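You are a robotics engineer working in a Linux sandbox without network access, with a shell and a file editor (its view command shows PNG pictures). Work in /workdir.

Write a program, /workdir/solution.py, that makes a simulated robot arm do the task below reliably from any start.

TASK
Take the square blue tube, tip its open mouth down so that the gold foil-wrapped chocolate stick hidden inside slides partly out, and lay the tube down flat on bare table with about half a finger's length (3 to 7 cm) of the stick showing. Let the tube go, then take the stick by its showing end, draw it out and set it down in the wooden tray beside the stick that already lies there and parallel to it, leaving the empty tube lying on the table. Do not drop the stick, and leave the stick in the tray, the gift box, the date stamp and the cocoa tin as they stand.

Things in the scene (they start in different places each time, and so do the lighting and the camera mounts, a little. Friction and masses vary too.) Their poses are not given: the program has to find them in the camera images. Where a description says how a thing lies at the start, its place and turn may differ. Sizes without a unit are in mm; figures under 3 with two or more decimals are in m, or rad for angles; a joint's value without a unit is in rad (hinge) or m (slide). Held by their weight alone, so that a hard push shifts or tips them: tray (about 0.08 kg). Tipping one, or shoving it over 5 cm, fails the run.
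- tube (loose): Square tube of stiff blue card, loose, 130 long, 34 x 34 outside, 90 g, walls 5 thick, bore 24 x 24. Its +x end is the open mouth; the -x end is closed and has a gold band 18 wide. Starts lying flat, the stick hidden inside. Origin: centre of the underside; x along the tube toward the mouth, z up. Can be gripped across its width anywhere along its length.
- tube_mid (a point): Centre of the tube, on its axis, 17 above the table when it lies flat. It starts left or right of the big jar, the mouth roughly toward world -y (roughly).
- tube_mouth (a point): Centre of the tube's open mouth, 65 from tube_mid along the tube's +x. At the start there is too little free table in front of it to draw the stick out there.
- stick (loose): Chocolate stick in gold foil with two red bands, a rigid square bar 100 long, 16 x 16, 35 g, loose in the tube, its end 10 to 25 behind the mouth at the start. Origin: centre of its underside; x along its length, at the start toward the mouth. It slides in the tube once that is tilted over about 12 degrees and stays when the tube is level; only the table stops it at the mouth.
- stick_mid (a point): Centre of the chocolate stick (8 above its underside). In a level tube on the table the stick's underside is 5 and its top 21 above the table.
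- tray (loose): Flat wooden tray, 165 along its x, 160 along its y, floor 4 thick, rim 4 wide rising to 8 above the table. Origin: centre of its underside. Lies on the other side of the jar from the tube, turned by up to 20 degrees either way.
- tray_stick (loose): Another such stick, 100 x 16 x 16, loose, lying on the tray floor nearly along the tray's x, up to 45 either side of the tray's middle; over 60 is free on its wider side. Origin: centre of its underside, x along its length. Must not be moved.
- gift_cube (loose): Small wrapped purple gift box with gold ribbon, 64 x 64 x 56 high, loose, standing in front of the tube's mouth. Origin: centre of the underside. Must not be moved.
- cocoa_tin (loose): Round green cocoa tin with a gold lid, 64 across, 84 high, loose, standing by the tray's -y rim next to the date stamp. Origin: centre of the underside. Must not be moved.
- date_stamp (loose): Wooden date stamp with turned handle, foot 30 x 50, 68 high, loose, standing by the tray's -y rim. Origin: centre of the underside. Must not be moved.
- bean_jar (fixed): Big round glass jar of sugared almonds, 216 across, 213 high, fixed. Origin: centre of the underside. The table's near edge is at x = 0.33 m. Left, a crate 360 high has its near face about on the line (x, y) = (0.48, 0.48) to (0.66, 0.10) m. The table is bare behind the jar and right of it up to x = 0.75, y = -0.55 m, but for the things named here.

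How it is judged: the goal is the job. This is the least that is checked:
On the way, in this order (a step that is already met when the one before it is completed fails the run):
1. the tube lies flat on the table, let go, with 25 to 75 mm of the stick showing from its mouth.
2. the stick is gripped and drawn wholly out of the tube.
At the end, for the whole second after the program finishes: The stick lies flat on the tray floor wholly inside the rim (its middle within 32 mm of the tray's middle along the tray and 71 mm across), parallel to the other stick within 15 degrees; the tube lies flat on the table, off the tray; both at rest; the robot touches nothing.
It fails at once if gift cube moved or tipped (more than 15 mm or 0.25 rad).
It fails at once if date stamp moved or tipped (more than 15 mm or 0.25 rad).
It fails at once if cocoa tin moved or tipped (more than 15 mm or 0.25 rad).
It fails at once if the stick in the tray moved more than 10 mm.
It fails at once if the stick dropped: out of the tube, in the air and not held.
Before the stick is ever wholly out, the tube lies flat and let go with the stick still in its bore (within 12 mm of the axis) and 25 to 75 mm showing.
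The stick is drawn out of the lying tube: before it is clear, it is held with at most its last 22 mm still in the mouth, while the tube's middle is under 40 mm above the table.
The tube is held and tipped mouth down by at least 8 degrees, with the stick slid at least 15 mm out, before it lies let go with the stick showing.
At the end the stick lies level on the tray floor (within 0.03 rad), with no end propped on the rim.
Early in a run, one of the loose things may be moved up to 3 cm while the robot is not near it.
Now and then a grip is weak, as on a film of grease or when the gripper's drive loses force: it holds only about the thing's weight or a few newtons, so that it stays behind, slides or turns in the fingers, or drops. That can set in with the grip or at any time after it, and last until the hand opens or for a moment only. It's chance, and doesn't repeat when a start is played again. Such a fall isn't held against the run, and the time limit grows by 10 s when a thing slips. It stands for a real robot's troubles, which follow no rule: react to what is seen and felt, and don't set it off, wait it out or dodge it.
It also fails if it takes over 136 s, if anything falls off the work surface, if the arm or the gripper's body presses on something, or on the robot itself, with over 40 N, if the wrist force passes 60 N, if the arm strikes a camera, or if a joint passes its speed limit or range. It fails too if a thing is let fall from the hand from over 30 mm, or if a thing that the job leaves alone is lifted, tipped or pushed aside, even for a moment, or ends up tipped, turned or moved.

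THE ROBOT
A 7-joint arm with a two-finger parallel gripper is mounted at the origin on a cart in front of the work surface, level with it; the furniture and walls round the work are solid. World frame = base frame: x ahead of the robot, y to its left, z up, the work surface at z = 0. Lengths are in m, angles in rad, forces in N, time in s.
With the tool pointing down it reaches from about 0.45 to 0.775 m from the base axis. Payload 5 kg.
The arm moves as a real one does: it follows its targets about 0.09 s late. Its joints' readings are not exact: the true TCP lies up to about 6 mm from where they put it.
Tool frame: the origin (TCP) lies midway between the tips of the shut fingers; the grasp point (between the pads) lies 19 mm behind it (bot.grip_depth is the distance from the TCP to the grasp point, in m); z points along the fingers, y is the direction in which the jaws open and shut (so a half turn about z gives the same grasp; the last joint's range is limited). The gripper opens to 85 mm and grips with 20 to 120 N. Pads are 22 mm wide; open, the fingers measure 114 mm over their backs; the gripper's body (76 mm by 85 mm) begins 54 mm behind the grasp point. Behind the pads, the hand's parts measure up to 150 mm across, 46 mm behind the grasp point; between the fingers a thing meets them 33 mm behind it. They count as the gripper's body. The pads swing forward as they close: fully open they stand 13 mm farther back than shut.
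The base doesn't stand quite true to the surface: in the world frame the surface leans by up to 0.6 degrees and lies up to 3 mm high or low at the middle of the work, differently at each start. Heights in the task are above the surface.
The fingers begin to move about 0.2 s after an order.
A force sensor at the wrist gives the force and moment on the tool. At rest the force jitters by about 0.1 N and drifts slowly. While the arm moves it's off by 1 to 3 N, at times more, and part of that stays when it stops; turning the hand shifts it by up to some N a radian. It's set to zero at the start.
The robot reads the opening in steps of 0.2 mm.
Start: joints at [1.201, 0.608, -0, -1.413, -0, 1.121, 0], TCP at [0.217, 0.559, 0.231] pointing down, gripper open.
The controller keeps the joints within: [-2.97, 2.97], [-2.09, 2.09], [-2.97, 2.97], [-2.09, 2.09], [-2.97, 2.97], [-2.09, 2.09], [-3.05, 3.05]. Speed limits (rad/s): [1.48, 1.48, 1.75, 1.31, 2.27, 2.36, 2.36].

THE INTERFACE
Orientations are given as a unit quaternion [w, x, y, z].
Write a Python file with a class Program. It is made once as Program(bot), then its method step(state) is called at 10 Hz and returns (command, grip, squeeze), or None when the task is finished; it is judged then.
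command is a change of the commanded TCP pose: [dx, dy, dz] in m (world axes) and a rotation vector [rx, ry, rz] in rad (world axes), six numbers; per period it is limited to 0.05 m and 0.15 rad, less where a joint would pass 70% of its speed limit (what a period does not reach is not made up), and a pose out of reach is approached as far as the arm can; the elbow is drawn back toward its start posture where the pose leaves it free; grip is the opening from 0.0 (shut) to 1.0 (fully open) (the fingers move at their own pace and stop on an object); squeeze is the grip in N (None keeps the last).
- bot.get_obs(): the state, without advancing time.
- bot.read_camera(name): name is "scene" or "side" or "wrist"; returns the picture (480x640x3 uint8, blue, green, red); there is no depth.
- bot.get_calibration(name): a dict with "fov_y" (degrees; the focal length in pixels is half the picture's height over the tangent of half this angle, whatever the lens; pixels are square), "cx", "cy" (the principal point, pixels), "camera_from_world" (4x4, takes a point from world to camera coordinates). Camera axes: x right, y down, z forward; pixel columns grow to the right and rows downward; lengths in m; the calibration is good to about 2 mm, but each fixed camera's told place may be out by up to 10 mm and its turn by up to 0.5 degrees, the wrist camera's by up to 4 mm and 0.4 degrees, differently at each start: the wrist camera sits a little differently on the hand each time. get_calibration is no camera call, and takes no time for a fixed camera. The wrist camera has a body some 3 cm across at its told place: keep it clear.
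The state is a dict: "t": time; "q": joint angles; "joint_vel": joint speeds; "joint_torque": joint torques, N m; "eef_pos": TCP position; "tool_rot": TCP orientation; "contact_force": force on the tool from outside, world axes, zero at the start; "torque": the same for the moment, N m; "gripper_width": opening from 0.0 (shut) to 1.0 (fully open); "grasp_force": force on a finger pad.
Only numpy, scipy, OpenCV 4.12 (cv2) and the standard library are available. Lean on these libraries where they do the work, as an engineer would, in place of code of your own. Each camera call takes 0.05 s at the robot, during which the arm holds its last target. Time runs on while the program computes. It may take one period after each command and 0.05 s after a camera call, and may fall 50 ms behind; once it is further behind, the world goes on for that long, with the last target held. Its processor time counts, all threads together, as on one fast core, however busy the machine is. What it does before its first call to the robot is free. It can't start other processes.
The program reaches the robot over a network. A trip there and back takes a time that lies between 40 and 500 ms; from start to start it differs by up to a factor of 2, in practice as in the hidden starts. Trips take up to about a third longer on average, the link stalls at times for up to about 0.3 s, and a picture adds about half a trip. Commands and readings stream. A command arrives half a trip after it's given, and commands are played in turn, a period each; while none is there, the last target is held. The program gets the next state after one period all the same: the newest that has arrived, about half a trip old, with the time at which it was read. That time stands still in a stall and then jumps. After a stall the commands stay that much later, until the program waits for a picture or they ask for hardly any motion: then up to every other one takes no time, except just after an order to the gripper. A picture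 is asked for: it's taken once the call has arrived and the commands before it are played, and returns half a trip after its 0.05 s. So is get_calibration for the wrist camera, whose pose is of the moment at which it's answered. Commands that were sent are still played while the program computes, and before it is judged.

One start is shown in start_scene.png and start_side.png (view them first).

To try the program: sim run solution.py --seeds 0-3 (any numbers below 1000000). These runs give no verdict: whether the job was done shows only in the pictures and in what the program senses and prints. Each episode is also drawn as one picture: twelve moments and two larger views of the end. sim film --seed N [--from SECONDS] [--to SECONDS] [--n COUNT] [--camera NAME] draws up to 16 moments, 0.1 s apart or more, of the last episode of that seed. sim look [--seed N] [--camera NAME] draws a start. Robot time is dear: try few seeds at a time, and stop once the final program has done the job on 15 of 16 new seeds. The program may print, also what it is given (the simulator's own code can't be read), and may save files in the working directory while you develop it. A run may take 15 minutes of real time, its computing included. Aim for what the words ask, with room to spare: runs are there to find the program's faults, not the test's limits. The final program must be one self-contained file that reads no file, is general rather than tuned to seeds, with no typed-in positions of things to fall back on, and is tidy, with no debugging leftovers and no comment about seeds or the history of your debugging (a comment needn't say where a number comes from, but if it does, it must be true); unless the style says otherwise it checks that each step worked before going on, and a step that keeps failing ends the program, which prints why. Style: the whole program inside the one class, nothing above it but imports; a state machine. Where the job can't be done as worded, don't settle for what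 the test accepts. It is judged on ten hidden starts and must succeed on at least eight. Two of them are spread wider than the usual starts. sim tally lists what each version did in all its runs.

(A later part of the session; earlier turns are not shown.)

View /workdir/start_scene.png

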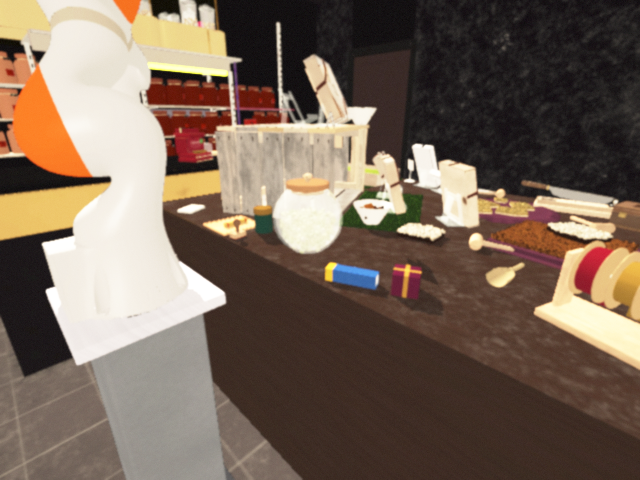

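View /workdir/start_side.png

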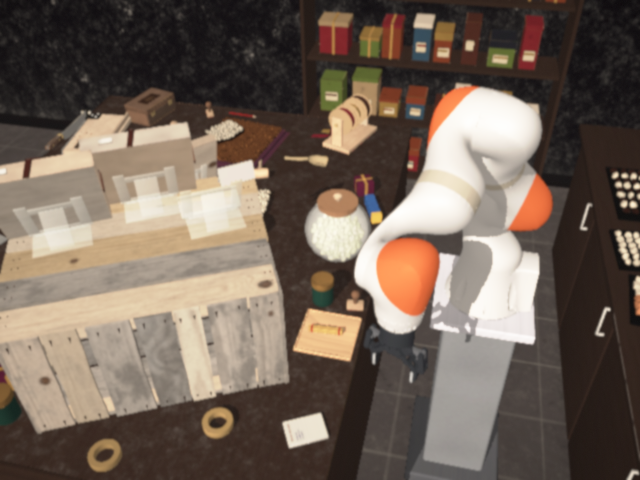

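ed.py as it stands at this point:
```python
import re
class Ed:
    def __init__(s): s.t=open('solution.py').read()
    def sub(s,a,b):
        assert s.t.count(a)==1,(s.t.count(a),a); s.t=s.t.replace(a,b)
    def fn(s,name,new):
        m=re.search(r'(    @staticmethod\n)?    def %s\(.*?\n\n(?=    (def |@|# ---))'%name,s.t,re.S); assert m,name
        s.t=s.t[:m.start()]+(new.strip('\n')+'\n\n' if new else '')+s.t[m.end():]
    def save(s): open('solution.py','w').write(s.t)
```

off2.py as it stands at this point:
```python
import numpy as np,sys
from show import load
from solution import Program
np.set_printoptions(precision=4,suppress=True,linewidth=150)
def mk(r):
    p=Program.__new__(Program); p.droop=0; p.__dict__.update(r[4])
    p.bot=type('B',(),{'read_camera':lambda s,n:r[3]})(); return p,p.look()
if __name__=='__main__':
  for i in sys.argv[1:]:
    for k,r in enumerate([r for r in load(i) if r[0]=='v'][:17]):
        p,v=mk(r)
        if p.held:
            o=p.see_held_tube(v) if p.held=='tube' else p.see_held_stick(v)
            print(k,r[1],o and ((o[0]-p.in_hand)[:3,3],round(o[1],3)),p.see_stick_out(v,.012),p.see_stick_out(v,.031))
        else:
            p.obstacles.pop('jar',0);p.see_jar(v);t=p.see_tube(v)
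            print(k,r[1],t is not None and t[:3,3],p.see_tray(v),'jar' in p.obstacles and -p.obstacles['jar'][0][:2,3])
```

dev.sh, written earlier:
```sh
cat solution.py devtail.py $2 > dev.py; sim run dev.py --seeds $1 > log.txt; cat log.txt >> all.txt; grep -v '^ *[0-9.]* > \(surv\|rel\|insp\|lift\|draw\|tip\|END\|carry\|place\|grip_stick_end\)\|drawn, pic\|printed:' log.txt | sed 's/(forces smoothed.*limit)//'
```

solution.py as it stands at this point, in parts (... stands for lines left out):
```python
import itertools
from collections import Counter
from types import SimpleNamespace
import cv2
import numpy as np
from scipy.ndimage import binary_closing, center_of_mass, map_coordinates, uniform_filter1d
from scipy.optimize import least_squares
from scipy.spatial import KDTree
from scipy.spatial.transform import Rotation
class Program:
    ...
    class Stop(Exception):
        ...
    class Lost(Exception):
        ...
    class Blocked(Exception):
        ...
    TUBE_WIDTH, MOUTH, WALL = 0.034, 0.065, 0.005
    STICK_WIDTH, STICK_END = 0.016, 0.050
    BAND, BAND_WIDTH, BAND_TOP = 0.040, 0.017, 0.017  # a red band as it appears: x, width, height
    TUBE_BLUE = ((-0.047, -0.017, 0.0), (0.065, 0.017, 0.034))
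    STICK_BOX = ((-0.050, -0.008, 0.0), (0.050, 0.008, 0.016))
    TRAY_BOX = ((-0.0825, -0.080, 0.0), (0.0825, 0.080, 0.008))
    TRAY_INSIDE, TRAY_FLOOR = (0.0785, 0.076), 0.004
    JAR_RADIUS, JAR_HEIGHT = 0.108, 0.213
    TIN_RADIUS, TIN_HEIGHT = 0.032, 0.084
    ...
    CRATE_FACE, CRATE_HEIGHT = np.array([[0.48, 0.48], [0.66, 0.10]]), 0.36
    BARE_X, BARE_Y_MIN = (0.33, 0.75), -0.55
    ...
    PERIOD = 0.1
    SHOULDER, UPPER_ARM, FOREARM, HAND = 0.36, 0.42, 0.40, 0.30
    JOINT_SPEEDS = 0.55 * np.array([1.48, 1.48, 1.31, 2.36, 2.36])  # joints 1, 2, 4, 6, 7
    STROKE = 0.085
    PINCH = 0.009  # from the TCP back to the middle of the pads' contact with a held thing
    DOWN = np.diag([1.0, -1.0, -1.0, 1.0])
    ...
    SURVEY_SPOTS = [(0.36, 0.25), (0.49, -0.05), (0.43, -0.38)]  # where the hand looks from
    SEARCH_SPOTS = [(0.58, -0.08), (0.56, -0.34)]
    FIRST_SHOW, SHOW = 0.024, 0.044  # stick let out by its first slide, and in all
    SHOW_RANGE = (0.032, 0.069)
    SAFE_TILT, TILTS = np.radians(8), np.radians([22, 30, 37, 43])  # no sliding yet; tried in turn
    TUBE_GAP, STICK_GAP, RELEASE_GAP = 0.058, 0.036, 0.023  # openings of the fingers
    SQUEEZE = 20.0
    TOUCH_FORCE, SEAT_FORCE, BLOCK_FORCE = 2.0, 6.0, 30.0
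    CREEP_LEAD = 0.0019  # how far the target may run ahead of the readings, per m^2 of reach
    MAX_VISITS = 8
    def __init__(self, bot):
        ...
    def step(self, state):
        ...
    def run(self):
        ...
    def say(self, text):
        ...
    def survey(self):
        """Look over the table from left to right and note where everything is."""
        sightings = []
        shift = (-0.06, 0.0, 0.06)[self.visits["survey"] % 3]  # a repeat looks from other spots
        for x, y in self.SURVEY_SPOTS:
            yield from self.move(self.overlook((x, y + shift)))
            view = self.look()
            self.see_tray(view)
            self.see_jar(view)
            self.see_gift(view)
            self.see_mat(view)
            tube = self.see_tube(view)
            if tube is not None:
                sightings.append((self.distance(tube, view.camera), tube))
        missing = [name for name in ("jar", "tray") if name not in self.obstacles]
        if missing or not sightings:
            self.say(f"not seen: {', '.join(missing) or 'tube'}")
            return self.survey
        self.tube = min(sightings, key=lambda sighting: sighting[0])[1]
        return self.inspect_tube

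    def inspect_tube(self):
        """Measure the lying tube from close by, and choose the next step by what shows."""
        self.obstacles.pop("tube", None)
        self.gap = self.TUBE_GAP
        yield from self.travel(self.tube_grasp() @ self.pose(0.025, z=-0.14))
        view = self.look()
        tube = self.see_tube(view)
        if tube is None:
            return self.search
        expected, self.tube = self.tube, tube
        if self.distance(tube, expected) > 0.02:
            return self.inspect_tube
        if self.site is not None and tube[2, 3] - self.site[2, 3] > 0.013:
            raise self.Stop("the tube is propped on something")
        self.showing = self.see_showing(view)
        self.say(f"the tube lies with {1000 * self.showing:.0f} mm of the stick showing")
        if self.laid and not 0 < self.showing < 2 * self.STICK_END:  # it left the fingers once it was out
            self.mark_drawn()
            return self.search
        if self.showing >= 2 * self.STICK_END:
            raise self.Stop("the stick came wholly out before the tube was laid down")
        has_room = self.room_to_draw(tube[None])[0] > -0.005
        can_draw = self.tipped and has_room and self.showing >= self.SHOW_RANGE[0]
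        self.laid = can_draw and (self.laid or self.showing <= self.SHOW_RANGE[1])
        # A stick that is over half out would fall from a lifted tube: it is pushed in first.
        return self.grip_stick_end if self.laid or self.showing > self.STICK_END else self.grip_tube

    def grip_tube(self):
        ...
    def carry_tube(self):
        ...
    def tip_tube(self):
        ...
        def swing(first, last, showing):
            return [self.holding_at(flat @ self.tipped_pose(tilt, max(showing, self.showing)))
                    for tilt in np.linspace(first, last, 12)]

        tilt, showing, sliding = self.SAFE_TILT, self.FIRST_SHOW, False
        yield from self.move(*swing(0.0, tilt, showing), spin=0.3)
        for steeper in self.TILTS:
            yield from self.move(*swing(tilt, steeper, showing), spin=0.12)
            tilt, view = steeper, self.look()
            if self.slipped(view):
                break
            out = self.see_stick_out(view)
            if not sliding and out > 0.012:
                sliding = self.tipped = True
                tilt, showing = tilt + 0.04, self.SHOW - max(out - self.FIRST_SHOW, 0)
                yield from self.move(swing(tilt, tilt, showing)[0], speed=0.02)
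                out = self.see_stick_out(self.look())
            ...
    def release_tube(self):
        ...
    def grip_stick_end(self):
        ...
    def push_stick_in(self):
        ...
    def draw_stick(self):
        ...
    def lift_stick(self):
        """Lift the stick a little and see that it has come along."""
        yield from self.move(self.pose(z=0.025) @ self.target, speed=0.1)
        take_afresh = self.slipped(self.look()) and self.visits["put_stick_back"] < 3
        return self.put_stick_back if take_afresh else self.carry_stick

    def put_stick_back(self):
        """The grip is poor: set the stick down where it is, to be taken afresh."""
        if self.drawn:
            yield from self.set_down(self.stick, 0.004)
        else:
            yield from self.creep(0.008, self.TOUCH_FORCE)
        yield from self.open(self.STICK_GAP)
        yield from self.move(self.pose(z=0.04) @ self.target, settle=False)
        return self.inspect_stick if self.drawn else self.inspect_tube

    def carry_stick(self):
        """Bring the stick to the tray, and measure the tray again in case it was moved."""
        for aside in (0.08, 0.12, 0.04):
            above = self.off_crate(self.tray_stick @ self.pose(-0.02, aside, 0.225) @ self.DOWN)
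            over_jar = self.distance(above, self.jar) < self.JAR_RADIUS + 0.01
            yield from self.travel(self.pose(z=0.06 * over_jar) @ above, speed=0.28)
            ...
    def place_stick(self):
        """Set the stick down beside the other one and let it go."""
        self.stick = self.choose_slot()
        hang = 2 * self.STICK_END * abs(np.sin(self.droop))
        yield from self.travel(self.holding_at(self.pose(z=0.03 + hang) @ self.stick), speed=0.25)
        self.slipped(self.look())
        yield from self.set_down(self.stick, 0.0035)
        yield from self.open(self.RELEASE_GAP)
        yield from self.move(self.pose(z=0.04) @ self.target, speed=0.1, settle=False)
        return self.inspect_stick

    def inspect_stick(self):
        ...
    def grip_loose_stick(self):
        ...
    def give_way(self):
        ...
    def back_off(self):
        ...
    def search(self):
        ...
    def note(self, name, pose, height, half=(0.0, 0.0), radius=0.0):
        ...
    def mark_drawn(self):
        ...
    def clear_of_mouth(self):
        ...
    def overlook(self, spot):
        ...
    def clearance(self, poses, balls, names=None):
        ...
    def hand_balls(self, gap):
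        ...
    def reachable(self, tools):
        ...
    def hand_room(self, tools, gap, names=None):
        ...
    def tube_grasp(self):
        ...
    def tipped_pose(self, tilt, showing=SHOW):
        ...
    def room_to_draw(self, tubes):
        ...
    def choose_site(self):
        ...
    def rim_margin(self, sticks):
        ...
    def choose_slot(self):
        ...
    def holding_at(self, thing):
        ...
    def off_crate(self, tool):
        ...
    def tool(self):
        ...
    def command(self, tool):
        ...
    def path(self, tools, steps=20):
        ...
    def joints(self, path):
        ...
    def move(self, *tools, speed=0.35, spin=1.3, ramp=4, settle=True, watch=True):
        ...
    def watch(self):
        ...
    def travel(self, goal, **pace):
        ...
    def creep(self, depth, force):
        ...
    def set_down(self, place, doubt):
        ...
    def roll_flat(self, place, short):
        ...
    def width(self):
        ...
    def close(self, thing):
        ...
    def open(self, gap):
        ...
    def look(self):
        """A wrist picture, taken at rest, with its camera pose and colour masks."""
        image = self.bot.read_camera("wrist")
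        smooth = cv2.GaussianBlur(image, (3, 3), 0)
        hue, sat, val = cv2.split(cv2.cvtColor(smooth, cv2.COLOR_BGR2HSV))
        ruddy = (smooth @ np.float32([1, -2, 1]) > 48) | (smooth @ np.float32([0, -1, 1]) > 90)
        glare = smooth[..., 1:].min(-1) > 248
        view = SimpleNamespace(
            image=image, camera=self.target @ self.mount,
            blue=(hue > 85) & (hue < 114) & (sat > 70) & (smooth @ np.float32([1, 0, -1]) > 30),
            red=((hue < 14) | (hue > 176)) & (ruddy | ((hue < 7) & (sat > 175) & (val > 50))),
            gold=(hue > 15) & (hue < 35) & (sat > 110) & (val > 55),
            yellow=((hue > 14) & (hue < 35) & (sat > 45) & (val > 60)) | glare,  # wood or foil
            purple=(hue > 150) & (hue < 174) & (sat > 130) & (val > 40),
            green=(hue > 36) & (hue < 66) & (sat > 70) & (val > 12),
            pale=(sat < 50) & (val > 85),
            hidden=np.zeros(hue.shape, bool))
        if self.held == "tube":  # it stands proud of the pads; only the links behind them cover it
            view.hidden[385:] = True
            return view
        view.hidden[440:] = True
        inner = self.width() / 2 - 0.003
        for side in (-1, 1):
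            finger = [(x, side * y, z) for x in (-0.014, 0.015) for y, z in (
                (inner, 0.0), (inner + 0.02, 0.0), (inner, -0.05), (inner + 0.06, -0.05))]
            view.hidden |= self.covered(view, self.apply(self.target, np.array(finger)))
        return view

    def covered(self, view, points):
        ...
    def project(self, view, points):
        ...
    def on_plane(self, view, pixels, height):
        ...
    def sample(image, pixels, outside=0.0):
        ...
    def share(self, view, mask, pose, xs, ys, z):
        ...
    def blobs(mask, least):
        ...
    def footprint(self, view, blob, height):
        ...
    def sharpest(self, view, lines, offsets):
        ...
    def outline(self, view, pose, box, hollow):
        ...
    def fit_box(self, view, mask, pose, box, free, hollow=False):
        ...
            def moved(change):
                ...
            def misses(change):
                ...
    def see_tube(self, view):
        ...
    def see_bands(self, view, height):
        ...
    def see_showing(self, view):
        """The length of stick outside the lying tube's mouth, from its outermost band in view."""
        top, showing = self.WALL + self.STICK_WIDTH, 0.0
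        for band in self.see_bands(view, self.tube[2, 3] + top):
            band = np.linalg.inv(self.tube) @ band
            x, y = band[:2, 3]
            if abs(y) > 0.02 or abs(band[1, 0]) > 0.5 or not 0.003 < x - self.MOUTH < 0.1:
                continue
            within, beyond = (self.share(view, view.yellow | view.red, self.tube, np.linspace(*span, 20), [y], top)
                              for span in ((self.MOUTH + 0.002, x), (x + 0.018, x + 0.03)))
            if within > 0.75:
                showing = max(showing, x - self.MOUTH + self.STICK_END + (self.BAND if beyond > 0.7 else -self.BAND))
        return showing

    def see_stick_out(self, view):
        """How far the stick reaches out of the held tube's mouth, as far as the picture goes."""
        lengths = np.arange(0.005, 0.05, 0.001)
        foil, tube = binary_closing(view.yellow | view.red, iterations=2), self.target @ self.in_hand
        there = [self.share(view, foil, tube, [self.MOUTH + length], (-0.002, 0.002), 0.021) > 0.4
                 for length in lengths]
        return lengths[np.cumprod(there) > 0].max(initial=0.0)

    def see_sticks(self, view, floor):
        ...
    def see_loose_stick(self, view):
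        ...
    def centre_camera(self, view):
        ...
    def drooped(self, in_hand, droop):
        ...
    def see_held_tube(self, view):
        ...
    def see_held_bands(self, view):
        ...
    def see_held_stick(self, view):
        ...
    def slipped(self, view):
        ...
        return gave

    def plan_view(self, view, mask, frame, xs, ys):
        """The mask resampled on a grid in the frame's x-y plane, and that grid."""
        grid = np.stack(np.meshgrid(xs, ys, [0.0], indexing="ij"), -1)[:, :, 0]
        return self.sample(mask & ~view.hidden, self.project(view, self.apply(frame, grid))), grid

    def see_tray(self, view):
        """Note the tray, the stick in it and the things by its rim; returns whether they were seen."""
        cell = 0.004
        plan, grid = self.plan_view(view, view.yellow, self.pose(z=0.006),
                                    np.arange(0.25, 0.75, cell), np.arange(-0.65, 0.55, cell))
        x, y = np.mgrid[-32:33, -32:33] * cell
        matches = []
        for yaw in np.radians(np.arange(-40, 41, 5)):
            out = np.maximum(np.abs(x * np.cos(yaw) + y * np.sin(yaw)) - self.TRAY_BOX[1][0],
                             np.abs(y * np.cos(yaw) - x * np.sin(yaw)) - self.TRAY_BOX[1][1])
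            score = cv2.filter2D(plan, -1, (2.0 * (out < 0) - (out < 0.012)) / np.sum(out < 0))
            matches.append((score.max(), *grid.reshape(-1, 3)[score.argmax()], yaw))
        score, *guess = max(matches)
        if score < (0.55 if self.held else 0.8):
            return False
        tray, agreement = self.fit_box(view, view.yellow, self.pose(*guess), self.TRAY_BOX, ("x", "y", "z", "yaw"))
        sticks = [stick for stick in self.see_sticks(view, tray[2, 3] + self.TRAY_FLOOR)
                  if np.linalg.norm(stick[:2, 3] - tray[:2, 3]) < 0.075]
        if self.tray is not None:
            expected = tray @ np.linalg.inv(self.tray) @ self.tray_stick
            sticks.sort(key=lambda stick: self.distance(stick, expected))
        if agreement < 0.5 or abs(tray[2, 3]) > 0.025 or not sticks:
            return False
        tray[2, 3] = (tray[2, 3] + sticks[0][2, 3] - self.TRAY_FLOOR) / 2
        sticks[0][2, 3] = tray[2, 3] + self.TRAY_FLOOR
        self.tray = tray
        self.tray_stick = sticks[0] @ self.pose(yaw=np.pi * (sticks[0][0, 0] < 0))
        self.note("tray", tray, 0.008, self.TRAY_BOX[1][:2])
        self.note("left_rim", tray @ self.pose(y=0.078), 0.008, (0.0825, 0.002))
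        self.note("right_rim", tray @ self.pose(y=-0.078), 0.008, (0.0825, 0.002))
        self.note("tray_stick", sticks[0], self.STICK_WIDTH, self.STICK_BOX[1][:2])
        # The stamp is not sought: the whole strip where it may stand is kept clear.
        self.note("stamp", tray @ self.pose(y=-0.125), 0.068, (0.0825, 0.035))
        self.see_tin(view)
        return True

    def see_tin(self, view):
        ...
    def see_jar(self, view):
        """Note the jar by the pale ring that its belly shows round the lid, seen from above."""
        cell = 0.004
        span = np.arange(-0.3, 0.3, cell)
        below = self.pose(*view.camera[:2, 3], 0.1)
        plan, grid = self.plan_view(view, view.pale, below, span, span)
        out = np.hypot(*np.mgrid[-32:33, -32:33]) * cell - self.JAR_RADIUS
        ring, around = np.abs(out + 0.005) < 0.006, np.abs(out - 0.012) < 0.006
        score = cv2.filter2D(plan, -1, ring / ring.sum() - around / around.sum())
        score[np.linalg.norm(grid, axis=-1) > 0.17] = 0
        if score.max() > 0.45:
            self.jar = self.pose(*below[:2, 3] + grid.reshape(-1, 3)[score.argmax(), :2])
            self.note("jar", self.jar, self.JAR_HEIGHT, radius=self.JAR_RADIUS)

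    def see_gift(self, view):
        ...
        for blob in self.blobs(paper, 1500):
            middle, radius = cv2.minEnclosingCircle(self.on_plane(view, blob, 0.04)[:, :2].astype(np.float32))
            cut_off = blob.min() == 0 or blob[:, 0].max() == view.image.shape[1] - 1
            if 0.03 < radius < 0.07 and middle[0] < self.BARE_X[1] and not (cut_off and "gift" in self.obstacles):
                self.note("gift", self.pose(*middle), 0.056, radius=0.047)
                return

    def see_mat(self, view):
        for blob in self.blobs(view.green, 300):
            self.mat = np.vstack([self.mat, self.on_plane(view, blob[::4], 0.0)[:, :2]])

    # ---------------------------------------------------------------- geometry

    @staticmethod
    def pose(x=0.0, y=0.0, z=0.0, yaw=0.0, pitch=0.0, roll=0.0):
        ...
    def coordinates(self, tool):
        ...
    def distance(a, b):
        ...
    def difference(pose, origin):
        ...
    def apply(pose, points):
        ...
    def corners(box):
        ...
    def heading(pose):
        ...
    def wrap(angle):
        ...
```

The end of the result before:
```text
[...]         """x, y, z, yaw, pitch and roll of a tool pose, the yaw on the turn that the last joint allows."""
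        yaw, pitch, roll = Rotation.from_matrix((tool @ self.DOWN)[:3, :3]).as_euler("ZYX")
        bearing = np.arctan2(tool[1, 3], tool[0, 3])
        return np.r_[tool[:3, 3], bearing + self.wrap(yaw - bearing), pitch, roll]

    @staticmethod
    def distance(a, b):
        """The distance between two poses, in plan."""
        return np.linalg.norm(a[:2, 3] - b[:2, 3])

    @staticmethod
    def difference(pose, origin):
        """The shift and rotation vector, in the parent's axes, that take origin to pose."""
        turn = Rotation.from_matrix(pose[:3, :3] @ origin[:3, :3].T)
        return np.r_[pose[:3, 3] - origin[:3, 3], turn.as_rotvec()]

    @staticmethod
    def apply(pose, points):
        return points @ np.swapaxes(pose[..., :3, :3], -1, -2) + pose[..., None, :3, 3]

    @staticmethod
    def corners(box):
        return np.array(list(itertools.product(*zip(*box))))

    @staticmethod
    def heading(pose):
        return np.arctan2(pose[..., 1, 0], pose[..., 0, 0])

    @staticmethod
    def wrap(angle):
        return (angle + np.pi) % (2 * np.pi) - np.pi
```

```bash
cd /workdir; python3 - <<'E'
from ed import Ed
e=Ed()
e.sub("    def see_mat(self, view):\n",'    def see_mat(self, view):\n        """Note the green mat, whose corner is thick enough to prop up the tube."""\n')
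e.sub("if np.linalg.norm(stick[:2, 3] - tray[:2, 3]) < 0.075","if self.distance(stick, tray) < 0.075")
e.save()
E
sim run solution.py --seeds 100-107 | sed 's/(forces smoothed.*limit)//' | grep -v printed
```

```text
seed 100: ran (84.78 s, 1.18 s of it while the program computed)
  peaks : {'wrist_N': 24.94, 'joint_speed': 0.58}
    [ 12.2 s] the tube lies with 0 mm of the stick showing
    [ 18.0 s] the grip on the tube gave: slid 12 mm, turned 0 degrees, 28 N
    [ 25.4 s] the tube lies with 0 mm of the stick showing
    [ 55.8 s] the tube lies with 40 mm of the stick showing
    [ 82.6 s] done: the sticks lie 42 mm apart, 0.8 degrees from parallel, the new one 13 mm inside the rim
seed 101: ran (69.76 s, 0.85 s of it while the program computed)
  peaks : {'wrist_N': 23.72, 'joint_speed': 0.55}
    [ 10.2 s] the tube lies with 0 mm of the stick showing
    [ 39.2 s] the tube lies with 45 mm of the stick showing
    [ 67.7 s] done: the sticks lie 52 mm apart, 0.2 degrees from parallel, the new one 24 mm inside the rim
seed 102: ran (76.06 s, 0.68 s of it while the program computed)
  peaks : {'wrist_N': 26.8, 'joint_speed': 0.58}
    [ 12.2 s] the tube lies with 0 mm of the stick showing
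    [ 50.0 s] the tube lies with 46 mm of the stick showing
    [ 73.7 s] done: the sticks lie 51 mm apart, 0.8 degrees from parallel, the new one 24 mm inside the rim
seed 103: ran (75.93 s, 0.05 s of it while the program computed)
  peaks : {'wrist_N': 6.12, 'joint_speed': 0.53}
    [  8.0 s] not seen: tray
    [ 17.4 s] not seen: tray
    [ 26.4 s] not seen: tray
    [ 36.1 s] not seen: tray
    [ 45.5 s] not seen: tray
    [ 54.7 s] not seen: tray
    [ 64.3 s] not seen: tray
    [ 73.7 s] not seen: tray
    [ 73.7 s] stopped in survey: this step keeps failing
seed 104: ran (97.97 s, 1.69 s of it while the program computed)
  peaks : {'wrist_N': 22.32, 'joint_speed': 0.59}
    [ 12.8 s] the tube lies with 0 mm of the stick showing
    [ 19.1 s] the grip on the tube gave: slid 19 mm, turned 0 degrees, 3 N
    [ 22.5 s] the tube lies with 0 mm of the stick showing
    [ 29.0 s] the grip on the tube gave: slid 19 mm, turned 0 degrees, 5 N
    [ 32.5 s] the tube lies with 0 mm of the stick showing
    [ 67.4 s] the tube lies with 43 mm of the stick showing
    [ 95.5 s] done: the sticks lie 52 mm apart, 1.1 degrees from parallel, the new one 25 mm inside the rim
seed 105: ran (72.88 s, 0.56 s of it while the program computed)
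  peaks : {'wrist_N': 24.37, 'joint_speed': 0.58}
    [ 11.9 s] the tube lies with 0 mm of the stick showing
    [ 44.7 s] the tube lies with 45 mm of the stick showing
    [ 70.6 s] done: the sticks lie 53 mm apart, 0.1 degrees from parallel, the new one 23 mm inside the rim
seed 106: ran (66.06 s, 0.67 s of it while the program computed)
  peaks : {'wrist_N': 21.29, 'joint_speed': 0.54}
    [ 10.0 s] the tube lies with 0 mm of the stick showing
    [ 37.4 s] the tube lies with 45 mm of the stick showing
    [ 64.0 s] done: the sticks lie 52 mm apart, 0.6 degrees from parallel, the new one 26 mm inside the rim
seed 107: ran (61.47 s, 0.69 s of it while the program computed)
  peaks : {'wrist_N': 23.53, 'joint_speed': 0.55}
    [ 11.0 s] the tube lies with 0 mm of the stick showing
    [ 38.2 s] the tube lies with 45 mm of the stick showing
    [ 59.4 s] done: the sticks lie 42 mm apart, 0.2 degrees from parallel, the new one 23 mm inside the rim
seed 100 drawn, picture: /workdir/pics/film_58_100.png
seed 101 drawn, picture: /workdir/pics/film_58_101.png
seed 102 drawn, picture: /workdir/pics/film_58_102.png
seed 103 drawn, picture: /workdir/pics/film_58_103.png
seed 104 drawn, picture: /workdir/pics/film_58_104.png
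seed 105 drawn, picture: /workdir/pics/film_58_105.png
seed 106 drawn, picture: /workdir/pics/film_58_106.png
seed 107 drawn, picture: /workdir/pics/film_58_107.png
8 run
```

```bash
cd /workdir; cat > inj.py <<'E'
_Dev=Program
class Program(_Dev):
    MAX_VISITS=1
E
sh dev.sh 103 inj.py; ID=$(grep ' id ' log.txt | awk '{print $2}'); python3 - <<E
from off2 import *
import cv2
a=[];b=[]
for r in [r for r in load('$ID') if r[0]=='v'][:3]:
    p,v=mk(r);im=v.image.copy();im[v.yellow]=(0,255,0);im[v.red]=(255,0,0);a.append(v.image);b.append(im)
cv2.imwrite('m.png',np.vstack([np.hstack(a),np.hstack(b)]))
E
```

View /workdir/m.png

```text
seed 103: ran (10.28 s)
  peaks : {'wrist_N': 6.12, 'joint_speed': 0.53}
    id 461565
    [  8.0 s] not seen: tray
    [  8.0 s] stopped in survey: this step keeps failing
1 run
```

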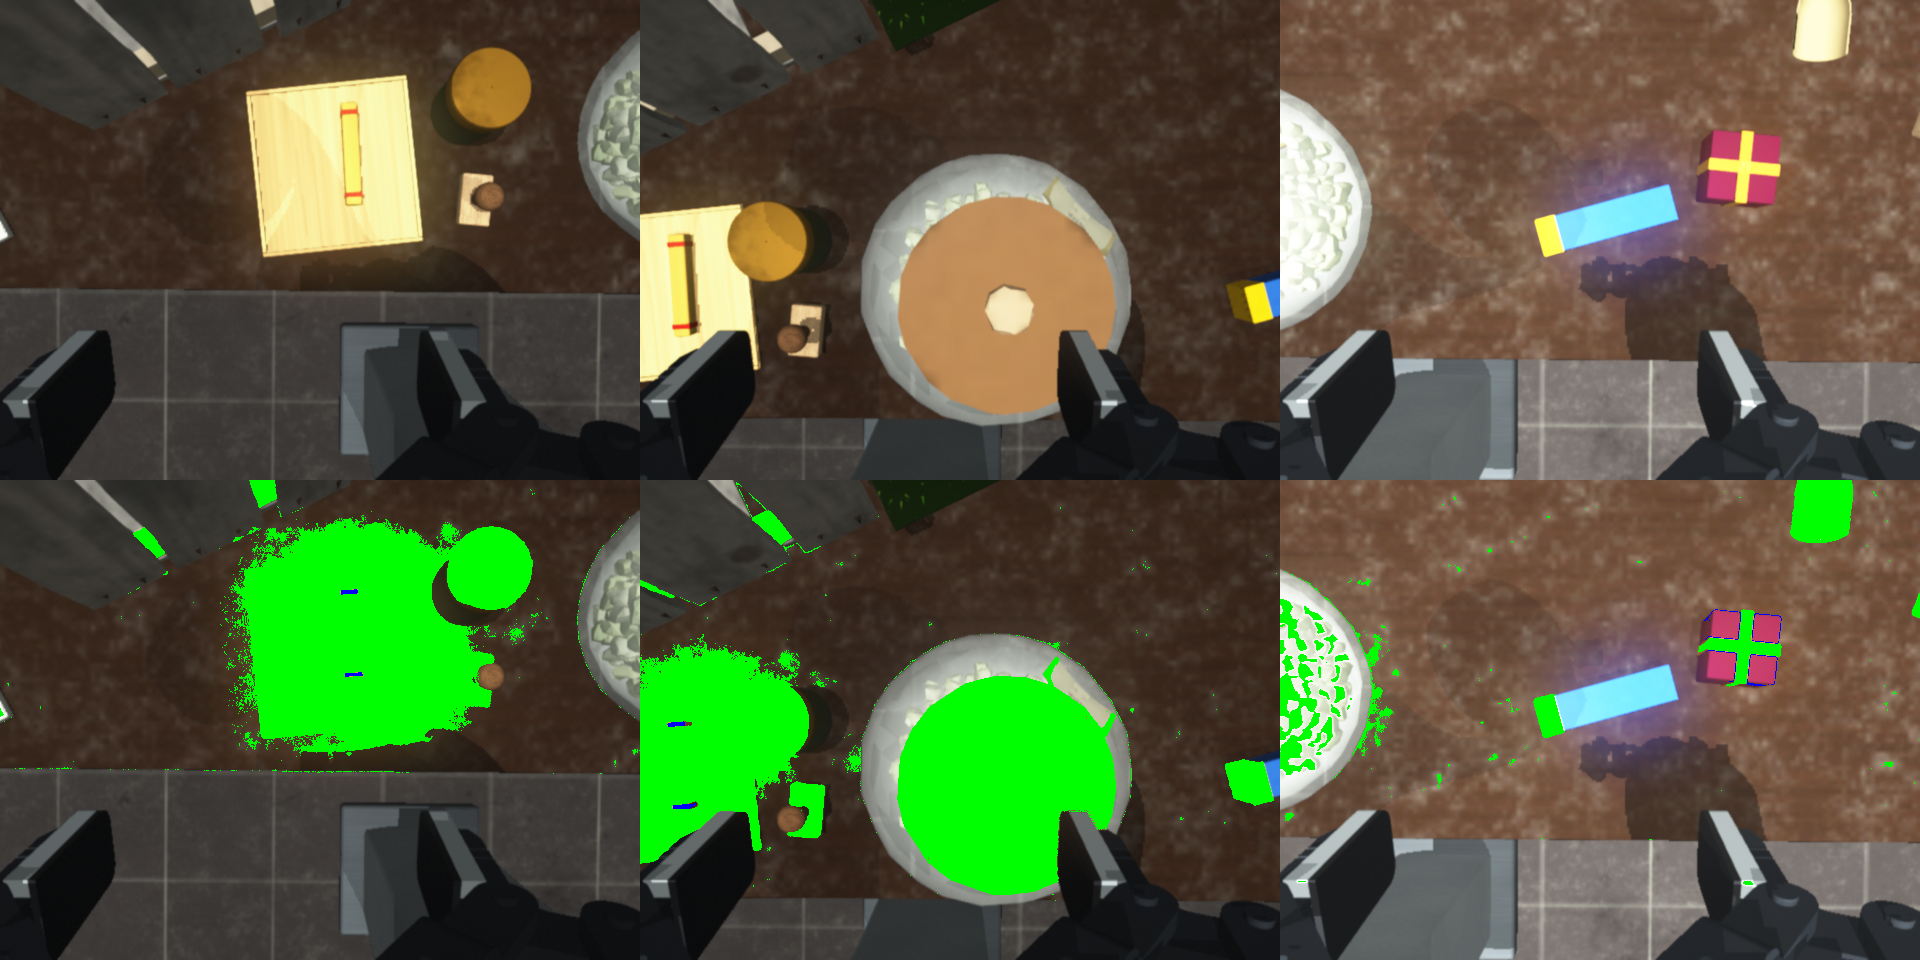

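```bash
cd /workdir; python3 - <<'E'
from ed import Ed
e=Ed()
a=e.t.index("        cell = 0.004\n        plan, grid = self.plan_view(view, view.yellow"); b=e.t.index("        sticks = [stick for stick in self.see_sticks(view, tray")
e.t=e.t[:a]+'''        score, guess, wood = self.match_tray(view)
        if score < (0.55 if self.held else 0.75):
            return False
        tray, agreement = self.fit_box(view, wood, guess, self.TRAY_BOX, ("x", "y", "z", "yaw"))
'''+e.t[b:]
e.sub("    def see_tray(self",'''    def match_tray(self, view):
        """The score, rough pose and mask of the patch of wood that is most like the tray.

        Several brightness floors are tried: a shadow darkens the tray, and its glow tints the table.
        """
        cell, matches = 0.005, []
        x, y = np.mgrid[-26:27, -26:27] * cell
        for floor in (60, 85, 120, 170):
            wood = view.yellow & (view.brightness > floor)
            plan, grid = self.plan_view(view, wood, self.pose(z=0.006),
                                        np.arange(0.25, 0.78, cell), np.arange(-0.68, 0.55, cell))
            for yaw in np.radians(np.arange(-40, 41, 5)):
                out = np.maximum(np.abs(x * np.cos(yaw) + y * np.sin(yaw)) - self.TRAY_BOX[1][0],
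                                 np.abs(y * np.cos(yaw) - x * np.sin(yaw)) - self.TRAY_BOX[1][1])
                score = cv2.filter2D(plan, -1, (2.0 * (out < 0) - (out < 0.012)) / np.sum(out < 0))
                matches.append((score.max(), self.pose(*grid.reshape(-1, 3)[score.argmax()], yaw), wood))
        return max(matches, key=lambda match: match[0])

    def see_tray(self''')
e.sub("image=image, camera=self.target @ self.mount,","image=image, brightness=val, camera=self.target @ self.mount,")
e.sub("  # wood or foil\n","  # wood or foil\n            foil=((hue > 17) & (hue < 35) & ((smooth @ np.float32([-1, 1, 0]) > 40) | (val > 235))) | glare,\n")
e.sub("binary_closing(view.yellow | view.red, iterations=2)","binary_closing(view.foil | view.red, iterations=3)")
e.sub('''            if within > 0.75:
                showing = max(showing, x - self.MOUTH + self.STICK_END + (self.BAND if beyond > 0.7 else -self.BAND))''','''            is_inner = beyond > 0.7 and x - self.MOUTH < 0.016
            if within > 0.75:
                showing = max(showing, x - self.MOUTH + self.STICK_END + (self.BAND if is_inner else -self.BAND))''')
e.sub("pale=(sat < 50) & (val > 85)","pale=(sat < 55) & (val > 70)")
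e.save()
E
cat > off6.py <<'E'
from off2 import *
import glob,cv2
from multiprocessing import Pool
cv2.setNumThreads(1)
G={'1':(1,1,1),'dim':(.7,.7,.7),'bri':(1.3,1.3,1.3),'warm':(.92,1,1.07),'cold':(1.08,1,.93)}
def f(i):
    V=[r for r in load(i) if r[0]=='v'];o=[];ref={}
    for gn,g in G.items():
        res={}
        for k,r in enumerate(V):
            r=list(r);r[3]=(r[3]*np.array(g)).clip(0,255).astype('u1');p,v=mk(r)
            if r[1]=='survey':
                p.obstacles={};p.tray=None;p.see_jar(v);p.see_gift(v);t=p.see_tube(v)
                for n in('jar','tray','tube','gift','tin'):res.setdefault(n,None)
                if p.see_tray(v):
                    res['tray']=p.tray[:3,3]
                    if p.obstacles['tin'][1][0]==0: res['tin']=np.linalg.inv(p.obstacles['tin'][0])[:2,3]/3
                if 'jar' in p.obstacles:res['jar']=p.jar[:2,3]/2
                if 'gift' in p.obstacles:res['gift']=0
                if t is not None:res['tube']=0
            elif r[1]=='inspect_tube':
                p.tube=p.see_tube(v);res['it%d'%k]=None if p.tube is None else np.r_[p.tube[:3,3],p.see_showing(v)]
            elif r[1]=='tip_tube': res['out%d'%k]=p.see_stick_out(v); h=p.see_held_tube(v);res['ht%d'%k]=h and h[0][:3,3]
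            elif p.held=='stick':
                h=p.see_held_stick(v);res['hs%d'%k]=h and h[0][:3,3]
                if r[1]=='carry_stick':res['tr%d'%k]=p.tray[:3,3] if p.see_tray(v) else None
            elif r[1]=='inspect_stick':
                s=p.see_loose_stick(v);res['ls%d'%k]=None if s is None else s[:3,3]
        if gn=='1':ref=res;o.append([int(1e3*x) for k,x in res.items() if k[:3]=='out'])
        o+=[(gn,k,None if x is None else round(float(np.abs(x-ref[k]).max()*1e3))) for k,x in res.items() if (x is None and (gn=='1' or ref[k] is not None)) or (x is not None and ref[k] is not None and np.abs(x-ref[k]).max()>.0025)]
    return i,o
for x in Pool(4).map(f,[x[6:-3] for x in glob.glob('d/run_*')]):print(*x)
E
OMP_NUM_THREADS=1 python3 off6.py
```

```text
445265 [[27, 34, 34], ('dim', 'out14', 8), ('bri', 'tin', 3), ('bri', 'it3', 3), ('warm', 'gift', None), ('warm', 'out14', 5), ('cold', 'out13', 7), ('cold', 'out14', 8)]
436475 [[24, 36], ('dim', 'tin', 4), ('bri', 'tin', 4), ('cold', 'out8', 8), ('cold', 'out9', 36)]
461565 [[], ('cold', 'tray', None), ('cold', 'tin', None)]
460809 [[25, 34], ('cold', 'tray', None), ('cold', 'tin', None)]
453168 [[23, 34], ('dim', 'tray', None), ('dim', 'tin', None), ('bri', 'it3', 3), ('warm', 'jar', None), ('warm', 'gift', None), ('cold', 'tray', None), ('cold', 'tin', None), ('cold', 'out8', 23), ('cold', 'it10', 44)]
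462628 [[27, 33], ('dim', 'tin', 3), ('warm', 'jar', 4), ('cold', 'tin', 3), ('cold', 'out8', 27), ('cold', 'out9', 33), ('cold', 'it10', 45)]
450602 [[0, 22, 34], ('warm', 'jar', None), ('cold', 'tray', None), ('cold', 'tin', None), ('cold', 'it11', 42), ('cold', 'tr14', None)]
451275 [[0, 29, 36], ('bri', 'tin', 3), ('warm', 'jar', None), ('cold', 'out9', 29)]
448162 [[24, 34], ('bri', 'tin', 4), ('cold', 'tray', None), ('cold', 'tin', None), ('cold', 'it13', 46)]
459308 [[31, 34], ('cold', 'it10', 76)]
457263 [[26, 24, 43], ('cold', 'out8', 3), ('cold', 'out15', 6)]
456250 [[26, 34], ('bri', 'it3', 4), ('bri', 'hs11', None), ('cold', 'tray', None), ('cold', 'tin', None)]
460060 [[25, 34], ('bri', 'it3', 4), ('bri', 'it12', 4), ('warm', 'jar', None), ('warm', 'gift', None), ('cold', 'it12', 3)]
458387 [[24, 34], ('warm', 'jar', None), ('cold', 'it10', 45)]
456314 [[0, 22, 34], ('cold', 'out10', 9)]
452648 [[27, 34], ('dim', 'it10', 44), ('bri', 'tin', 3), ('bri', 'it10', 44), ('cold', 'tray', None), ('cold', 'tin', None), ('cold', 'out8', 27), ('cold', 'out9', 34), ('cold', 'it10', 44), ('cold', 'tr12', None), ('cold', 'ls14', None)]
444439 [[26, 34], ('dim', 'it10', 46), ('cold', 'it10', 46)]
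445810 [[32, 34], ('dim', 'tin', 3), ('bri', 'it3', 3), ('bri', 'it10', 4), ('bri', 'hs12', 4), ('cold', 'tray', None), ('cold', 'tin', None)]
451306 [[31, 34], ('dim', 'it10', 46), ('dim', 'it11', 73), ('bri', 'it3', 19), ('bri', 'it10', 4), ('cold', 'tray', None), ('cold', 'tin', None), ('cold', 'out8', 31), ('cold', 'it10', 46), ('cold', 'it11', 73), ('cold', 'tr14', None)]
448377 [[29, 34], ('cold', 'tray', None), ('cold', 'tin', None)]
452702 [[23, 36], ('bri', 'tin', 3), ('bri', 'it3', 18), ('warm', 'gift', None), ('warm', 'tin', 3), ('cold', 'tray', None), ('cold', 'tin', None), ('cold', 'it3', 19), ('cold', 'it10', 42), ('cold', 'ls13', None)]
464765 [[27, 34], ('warm', 'jar', None), ('cold', 'tray', None), ('cold', 'tin', None)]
449437 [[30, 34], ('cold', 'tin', 3), ('cold', 'it10', 45)]
```

```bash
cd /workdir; python3 - <<'E'
from ed import Ed
import re
e=Ed()
a=e.t.index('        ruddy = ');b=e.t.index('        if self.held == "tube":  # it stands')
e.t=e.t[:a]+'''        b, g, r = cv2.split(smooth.astype(np.int16))
        ruddy = (r + b - 2 * g > 48) | (r - g > 90) | ((hue < 7) & (sat > 175) & (val > 50))
        glare = np.minimum(r, g) > 230  # overexposed wood or foil has no reliable hue
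        view = SimpleNamespace(
            image=image, brightness=val, camera=self.target @ self.mount,
            blue=(hue > 85) & (hue < 114) & (sat > 70) & (b - r > 30),
            red=((hue < 14) | (hue > 176)) & ruddy,
            gold=(hue > 15) & (hue < 35) & (sat > 110) & (val > 55),
            yellow=((hue > 14) & (hue < 38) & (sat > 40) & (val > 60)) | glare,  # wood or foil
            foil=((hue > 17) & (hue < 38) & (g - b > 40)) | glare,
            purple=(hue > 150) & (hue < 177) & (sat > 130) & (val > 40),
            green=(hue > 36) & (hue < 66) & (sat > 70) & (val > 12),
            pale=(sat < 72) & (val > 75),
            hidden=np.zeros(hue.shape, bool))
'''+e.t[b:]
e.save()
E
OMP_NUM_THREADS=1 python3 off6.py; python3 - <<'E'
from off2 import *
import glob,cv2
f2=cv2.filter2D;S=[]
def g(*a):
    o=f2(*a);S.append(round(float(o.max()),2));return o
for f in glob.glob('d/run_*'):
    p,v=mk([r for r in load(f[6:-3]) if r[0]=='v'][1]);cv2.filter2D=g;p.see_jar(v);cv2.filter2D=f2
print('jar scores',S)
E
```

```text
445265 [[27, 34, 34], ('dim', 'out14', 8), ('bri', 'tin', 3), ('bri', 'it3', 3), ('warm', 'out14', 5), ('cold', 'out14', 8)]
436475 [[24, 36], ('dim', 'tin', 4), ('bri', 'tin', 4)]
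461565 [[]]
460809 [[25, 34]]
453168 [[23, 34], ('dim', 'tray', None), ('dim', 'tin', None), ('bri', 'it3', 3)]
462628 [[27, 33], ('dim', 'tin', 3), ('cold', 'tin', 3)]
450602 [[0, 22, 34]]
451275 [[0, 29, 36], ('bri', 'tin', 3)]
448162 [[24, 34], ('bri', 'tin', 4)]
459308 [[31, 34]]
457263 [[26, 24, 43]]
456250 [[26, 34], ('bri', 'it3', 4), ('bri', 'hs11', None)]
460060 [[25, 34], ('bri', 'it3', 4), ('bri', 'it12', 4), ('cold', 'it12', 3)]
458387 [[24, 34]]
456314 [[0, 22, 34]]
452648 [[27, 34], ('dim', 'it10', 44), ('bri', 'tin', 3), ('bri', 'it10', 44)]
444439 [[26, 34], ('dim', 'it10', 46)]
445810 [[32, 34], ('dim', 'tin', 3), ('bri', 'it3', 3), ('bri', 'it10', 4), ('bri', 'hs12', 4), ('cold', 'tin', 4)]
451306 [[31, 34], ('dim', 'it10', 46), ('dim', 'it11', 73), ('bri', 'it3', 19), ('bri', 'it10', 4)]
448377 [[29, 34]]
452702 [[23, 36], ('bri', 'tin', 3), ('bri', 'it3', 18), ('warm', 'tin', 3), ('cold', 'it3', 19)]
464765 [[27, 34]]
449437 [[30, 34], ('cold', 'tin', 3)]
jar scores [0.83, 0.78, 0.78, 0.73, 0.8, 0.67, 0.65, 0.65, 0.79, 0.83, 0.83, 0.85, 0.81, 0.81, 0.75, 0.8, 0.66, 0.87, 0.84, 0.74, 0.82, 0.88, 0.67]
```

```bash
cd /workdir; cp solution.py prev.py; python3 - <<'E'
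from ed import Ed
e=Ed()
e.fn('see_showing','''
    def see_showing(self, view, tube):
        """How far the stick reaches out of the mouth of the tube at this pose, as far as the picture goes."""
        lengths = np.arange(0.005, 0.11, 0.001)
        foil = binary_closing(view.foil | view.red, iterations=3)
        there = [self.share(view, foil, tube, [self.MOUTH + length], (-0.005, 0.0, 0.005),
                            self.WALL + self.STICK_WIDTH) > 0.3 for length in lengths]
        there = binary_closing(np.pad(there, 8, mode="edge"), np.ones(8))[8:-8]  # bridges a washed-out band
        return lengths[np.cumprod(there) > 0].max(initial=0.0)
'''.replace("binary_closing(view.foil | view.red, iterations=3)","view.foil | view.red"))
e.fn('see_stick_out','')
e.sub("self.see_showing(view)","self.see_showing(view, tube)")
e.sub("self.see_stick_out(view)","self.see_showing(view, self.target @ self.in_hand)")
e.sub("self.see_stick_out(self.look())","self.see_showing(self.look(), self.target @ self.in_hand)")
e.sub("not 0 < self.showing < 2","not 0.01 < self.showing < 2")
e.save()
E
sed -i 's/p.see_showing(v)/p.see_showing(v,p.tube)/; s/p.see_stick_out(v)/p.see_showing(v,p.target@p.in_hand)/' off6.py; OMP_NUM_THREADS=1 python3 off6.py | sed "s/, ('[a-z]*', '[a-z0-9]*', [34])//g"; python3 - <<'E'
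from off2 import *
import glob,prev,cv2
o=[]
for f in glob.glob('d/run_*'):
  for r in [r for r in load(f[6:-3]) if r[0]=='v' and r[1]=='inspect_tube']:
    p,v=mk(r);p.tube=p.see_tube(v)
    if p.tube is not None:o.append((round(1e3*prev.Program.see_showing(p,v)),round(1e3*p.see_showing(v,p.tube))))
print(o)
r=list([r for r in load('453168') if r[0]=='v'][0]);r[3]=(r[3]*.7).astype('u1');p,v=mk(r);print(p.match_tray(v)[0],len(p.see_bands(v,.02)),v.image[150:170:5,330].tolist())
E
```

```text
445265 [[27, 34, 34]]
436475 [[24, 36]]
461565 [[]]
460809 [[25, 34]]
453168 [[23, 34], ('dim', 'tray', None), ('dim', 'tin', None)]
462628 [[27, 34]]
450602 [[0, 22, 34]]
451275 [[0, 29, 36]]
448162 [[24, 34]]
459308 [[31, 34]]
457263 [[26, 24, 44]]
456250 [[26, 36], ('bri', 'hs11', None)]
460060 [[25, 34], ('dim', 'it12', 7)]
458387 [[24, 36]]
456314 [[0, 22, 34], ('dim', 'it3', 5)]
452648 [[27, 34], ('dim', 'it10', 26)]
444439 [[26, 34], ('bri', 'it3', 9)]
445810 [[32, 34]]
451306 [[31, 34], ('dim', 'it10', 46), ('dim', 'it11', 73), ('bri', 'it3', 19)]
448377 [[29, 36]]
452702 [[23, 36], ('bri', 'it3', 53), ('cold', 'it3', 19)]
464765 [[27, 34]]
449437 [[30, 34]]
[(0, 0), (0, 0), (40, 40), (0, 0), (46, 45), (0, 0), (45, 45), (0, 0), (44, 44), (0, 0), (45, 46), (0, 0), (42, 42), (0, 0), (44, 44), (0, 0), (0, 0), (46, 46), (0, 0), (76, 76), (51, 51), (0, 0), (24, 24), (44, 45), (0, 0), (45, 44), (0, 0), (0, 0), (0, 0), (0, 7), (0, 0), (45, 44), (0, 0), (45, 45), (0, 5), (40, 40), (0, 0), (44, 45), (0, 0), (46, 46), (0, 0), (45, 45), (0, 0), (46, 46), (73, 73), (0, 0), (45, 44), (0, 0), (42, 42), (0, 0), (0, 0), (45, 44), (0, 0), (45, 44)]
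0.9453732 1 [[93, 177, 178], [93, 177, 178], [93, 177, 178], [93, 177, 178]]
```

```bash
cd /workdir; python3 - <<'E'
from ed import Ed
e=Ed()
e.sub("(hue < 38) & (g - b > 40))","(hue < 38) & ((g - b > 60) | (sat > 125)))")
e.save()
E
OMP_NUM_THREADS=1 python3 off6.py | sed "s/, ('[a-z]*', '[a-z0-9]*', [34])//g" | grep "'"; awk 'length>120' solution.py; python3 -m pyflakes solution.py 2>/dev/null; sim run solution.py --seeds 103,200-207 | sed 's/(forces smoothed.*limit)//' | grep -v "printed\|with [0-9] mm"
```

```text
445265 [[27, 34, 34], ('dim', 'out14', 8)]
453168 [[23, 34], ('dim', 'tray', None), ('dim', 'tin', None)]
459308 [[31, 34], ('dim', 'it10', 21)]
456250 [[26, 36], ('bri', 'hs11', None)]
460060 [[25, 34], ('dim', 'it12', 7)]
456314 [[0, 22, 34], ('dim', 'it3', 5)]
452648 [[27, 34], ('dim', 'it10', 45)]
444439 [[26, 34], ('dim', 'it10', 36), ('bri', 'it3', 9)]
451306 [[31, 34], ('dim', 'it10', 46), ('dim', 'it11', 73), ('bri', 'it3', 19)]
452702 [[23, 36], ('bri', 'it3', 53), ('cold', 'it3', 19)]
solution.py:7:1: 'scipy.ndimage.center_of_mass' imported but unused
seed 103: stopped at 156.01 s: out of time (156.01 s, 2.49 s of it while the program computed)
  peaks : {'wrist_N': 46.45, 'joint_speed': 0.53}
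    [ 24.6 s] carry_tube: the hand met something
    [ 36.5 s] the grip on the tube gave: slid 20 mm, turned 0 degrees, 9 N
    [ 67.0 s] the tube lies with 45 mm of the stick showing
    [ 76.8 s] the stick is not where the hand should hold it
    [ 93.7 s] the stick is not where the hand should hold it
    [117.9 s] the stick is not where the hand should hold it
    [141.0 s] the stick is not where the hand should hold it
seed 200: ran (94.08 s, 1.12 s of it while the program computed)
  peaks : {'wrist_N': 22.31, 'joint_speed': 0.59}
    [ 51.9 s] the tube lies with 45 mm of the stick showing
    [ 60.7 s] draw_stick: the stick has left the fingers
    [ 66.5 s] the tube lies with 45 mm of the stick showing
    [ 91.7 s] done: the sticks lie 43 mm apart, 0.2 degrees from parallel, the new one 19 mm inside the rim
seed 201: ran (76.76 s, 0.97 s of it while the program computed)
  peaks : {'wrist_N': 22.9, 'joint_speed': 0.58}
    [ 44.7 s] the tube lies with 46 mm of the stick showing
    [ 74.4 s] done: the sticks lie 49 mm apart, 1.3 degrees from parallel, the new one 19 mm inside the rim
seed 202: ran (78.28 s, 0.97 s of it while the program computed)
  peaks : {'wrist_N': 25.65, 'joint_speed': 0.6}
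    [ 49.1 s] the tube lies with 43 mm of the stick showing
    [ 75.9 s] done: the sticks lie 42 mm apart, 0.9 degrees from parallel, the new one 18 mm inside the rim
seed 203: ran (72.73 s, 1.07 s of it while the program computed)
  peaks : {'wrist_N': 25.51, 'joint_speed': 0.58}
    [ 46.9 s] the tube lies with 45 mm of the stick showing
    [ 70.2 s] done: the sticks lie 53 mm apart, 0.3 degrees from parallel, the new one 26 mm inside the rim
seed 204: ran (64.0 s, 0.98 s of it while the program computed)
  peaks : {'wrist_N': 21.52, 'joint_speed': 0.6}
    [ 40.8 s] the tube lies with 45 mm of the stick showing
    [ 62.0 s] done: the sticks lie 53 mm apart, 0.3 degrees from parallel, the new one 24 mm inside the rim
seed 205: ran (65.33 s, 0.93 s of it while the program computed)
  peaks : {'wrist_N': 24.33, 'joint_speed': 0.6}
    [ 39.4 s] the tube lies with 45 mm of the stick showing
    [ 63.2 s] done: the sticks lie 51 mm apart, 0.3 degrees from parallel, the new one 28 mm inside the rim
seed 206: ran (70.03 s, 0.98 s of it while the program computed)
  peaks : {'wrist_N': 23.28, 'joint_speed': 0.58}
    [ 43.5 s] the tube lies with 45 mm of the stick showing
    [ 67.8 s] done: the sticks lie 48 mm apart, 0.3 degrees from parallel, the new one 26 mm inside the rim
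seed 207: ran (72.06 s, 0.98 s of it while the program computed)
  peaks : {'wrist_N': 22.97, 'joint_speed': 0.59}
    [ 43.9 s] the tube lies with 43 mm of the stick showing
    [ 69.8 s] done: the sticks lie 52 mm apart, 0.1 degrees from parallel, the new one 27 mm inside the rim
seed 103 drawn, picture: /workdir/pics/film_68_103.png
seed 200 drawn, picture: /workdir/pics/film_68_200.png
seed 201 drawn, picture: /workdir/pics/film_68_201.png
seed 202 drawn, picture: /workdir/pics/film_68_202.png
seed 203 drawn, picture: /workdir/pics/film_68_203.png
seed 204 drawn, picture: /workdir/pics/film_68_204.png
seed 205 drawn, picture: /workdir/pics/film_68_205.png
seed 206 drawn, picture: /workdir/pics/film_68_206.png
seed 207 drawn, picture: /workdir/pics/film_68_207.png
9 run
```

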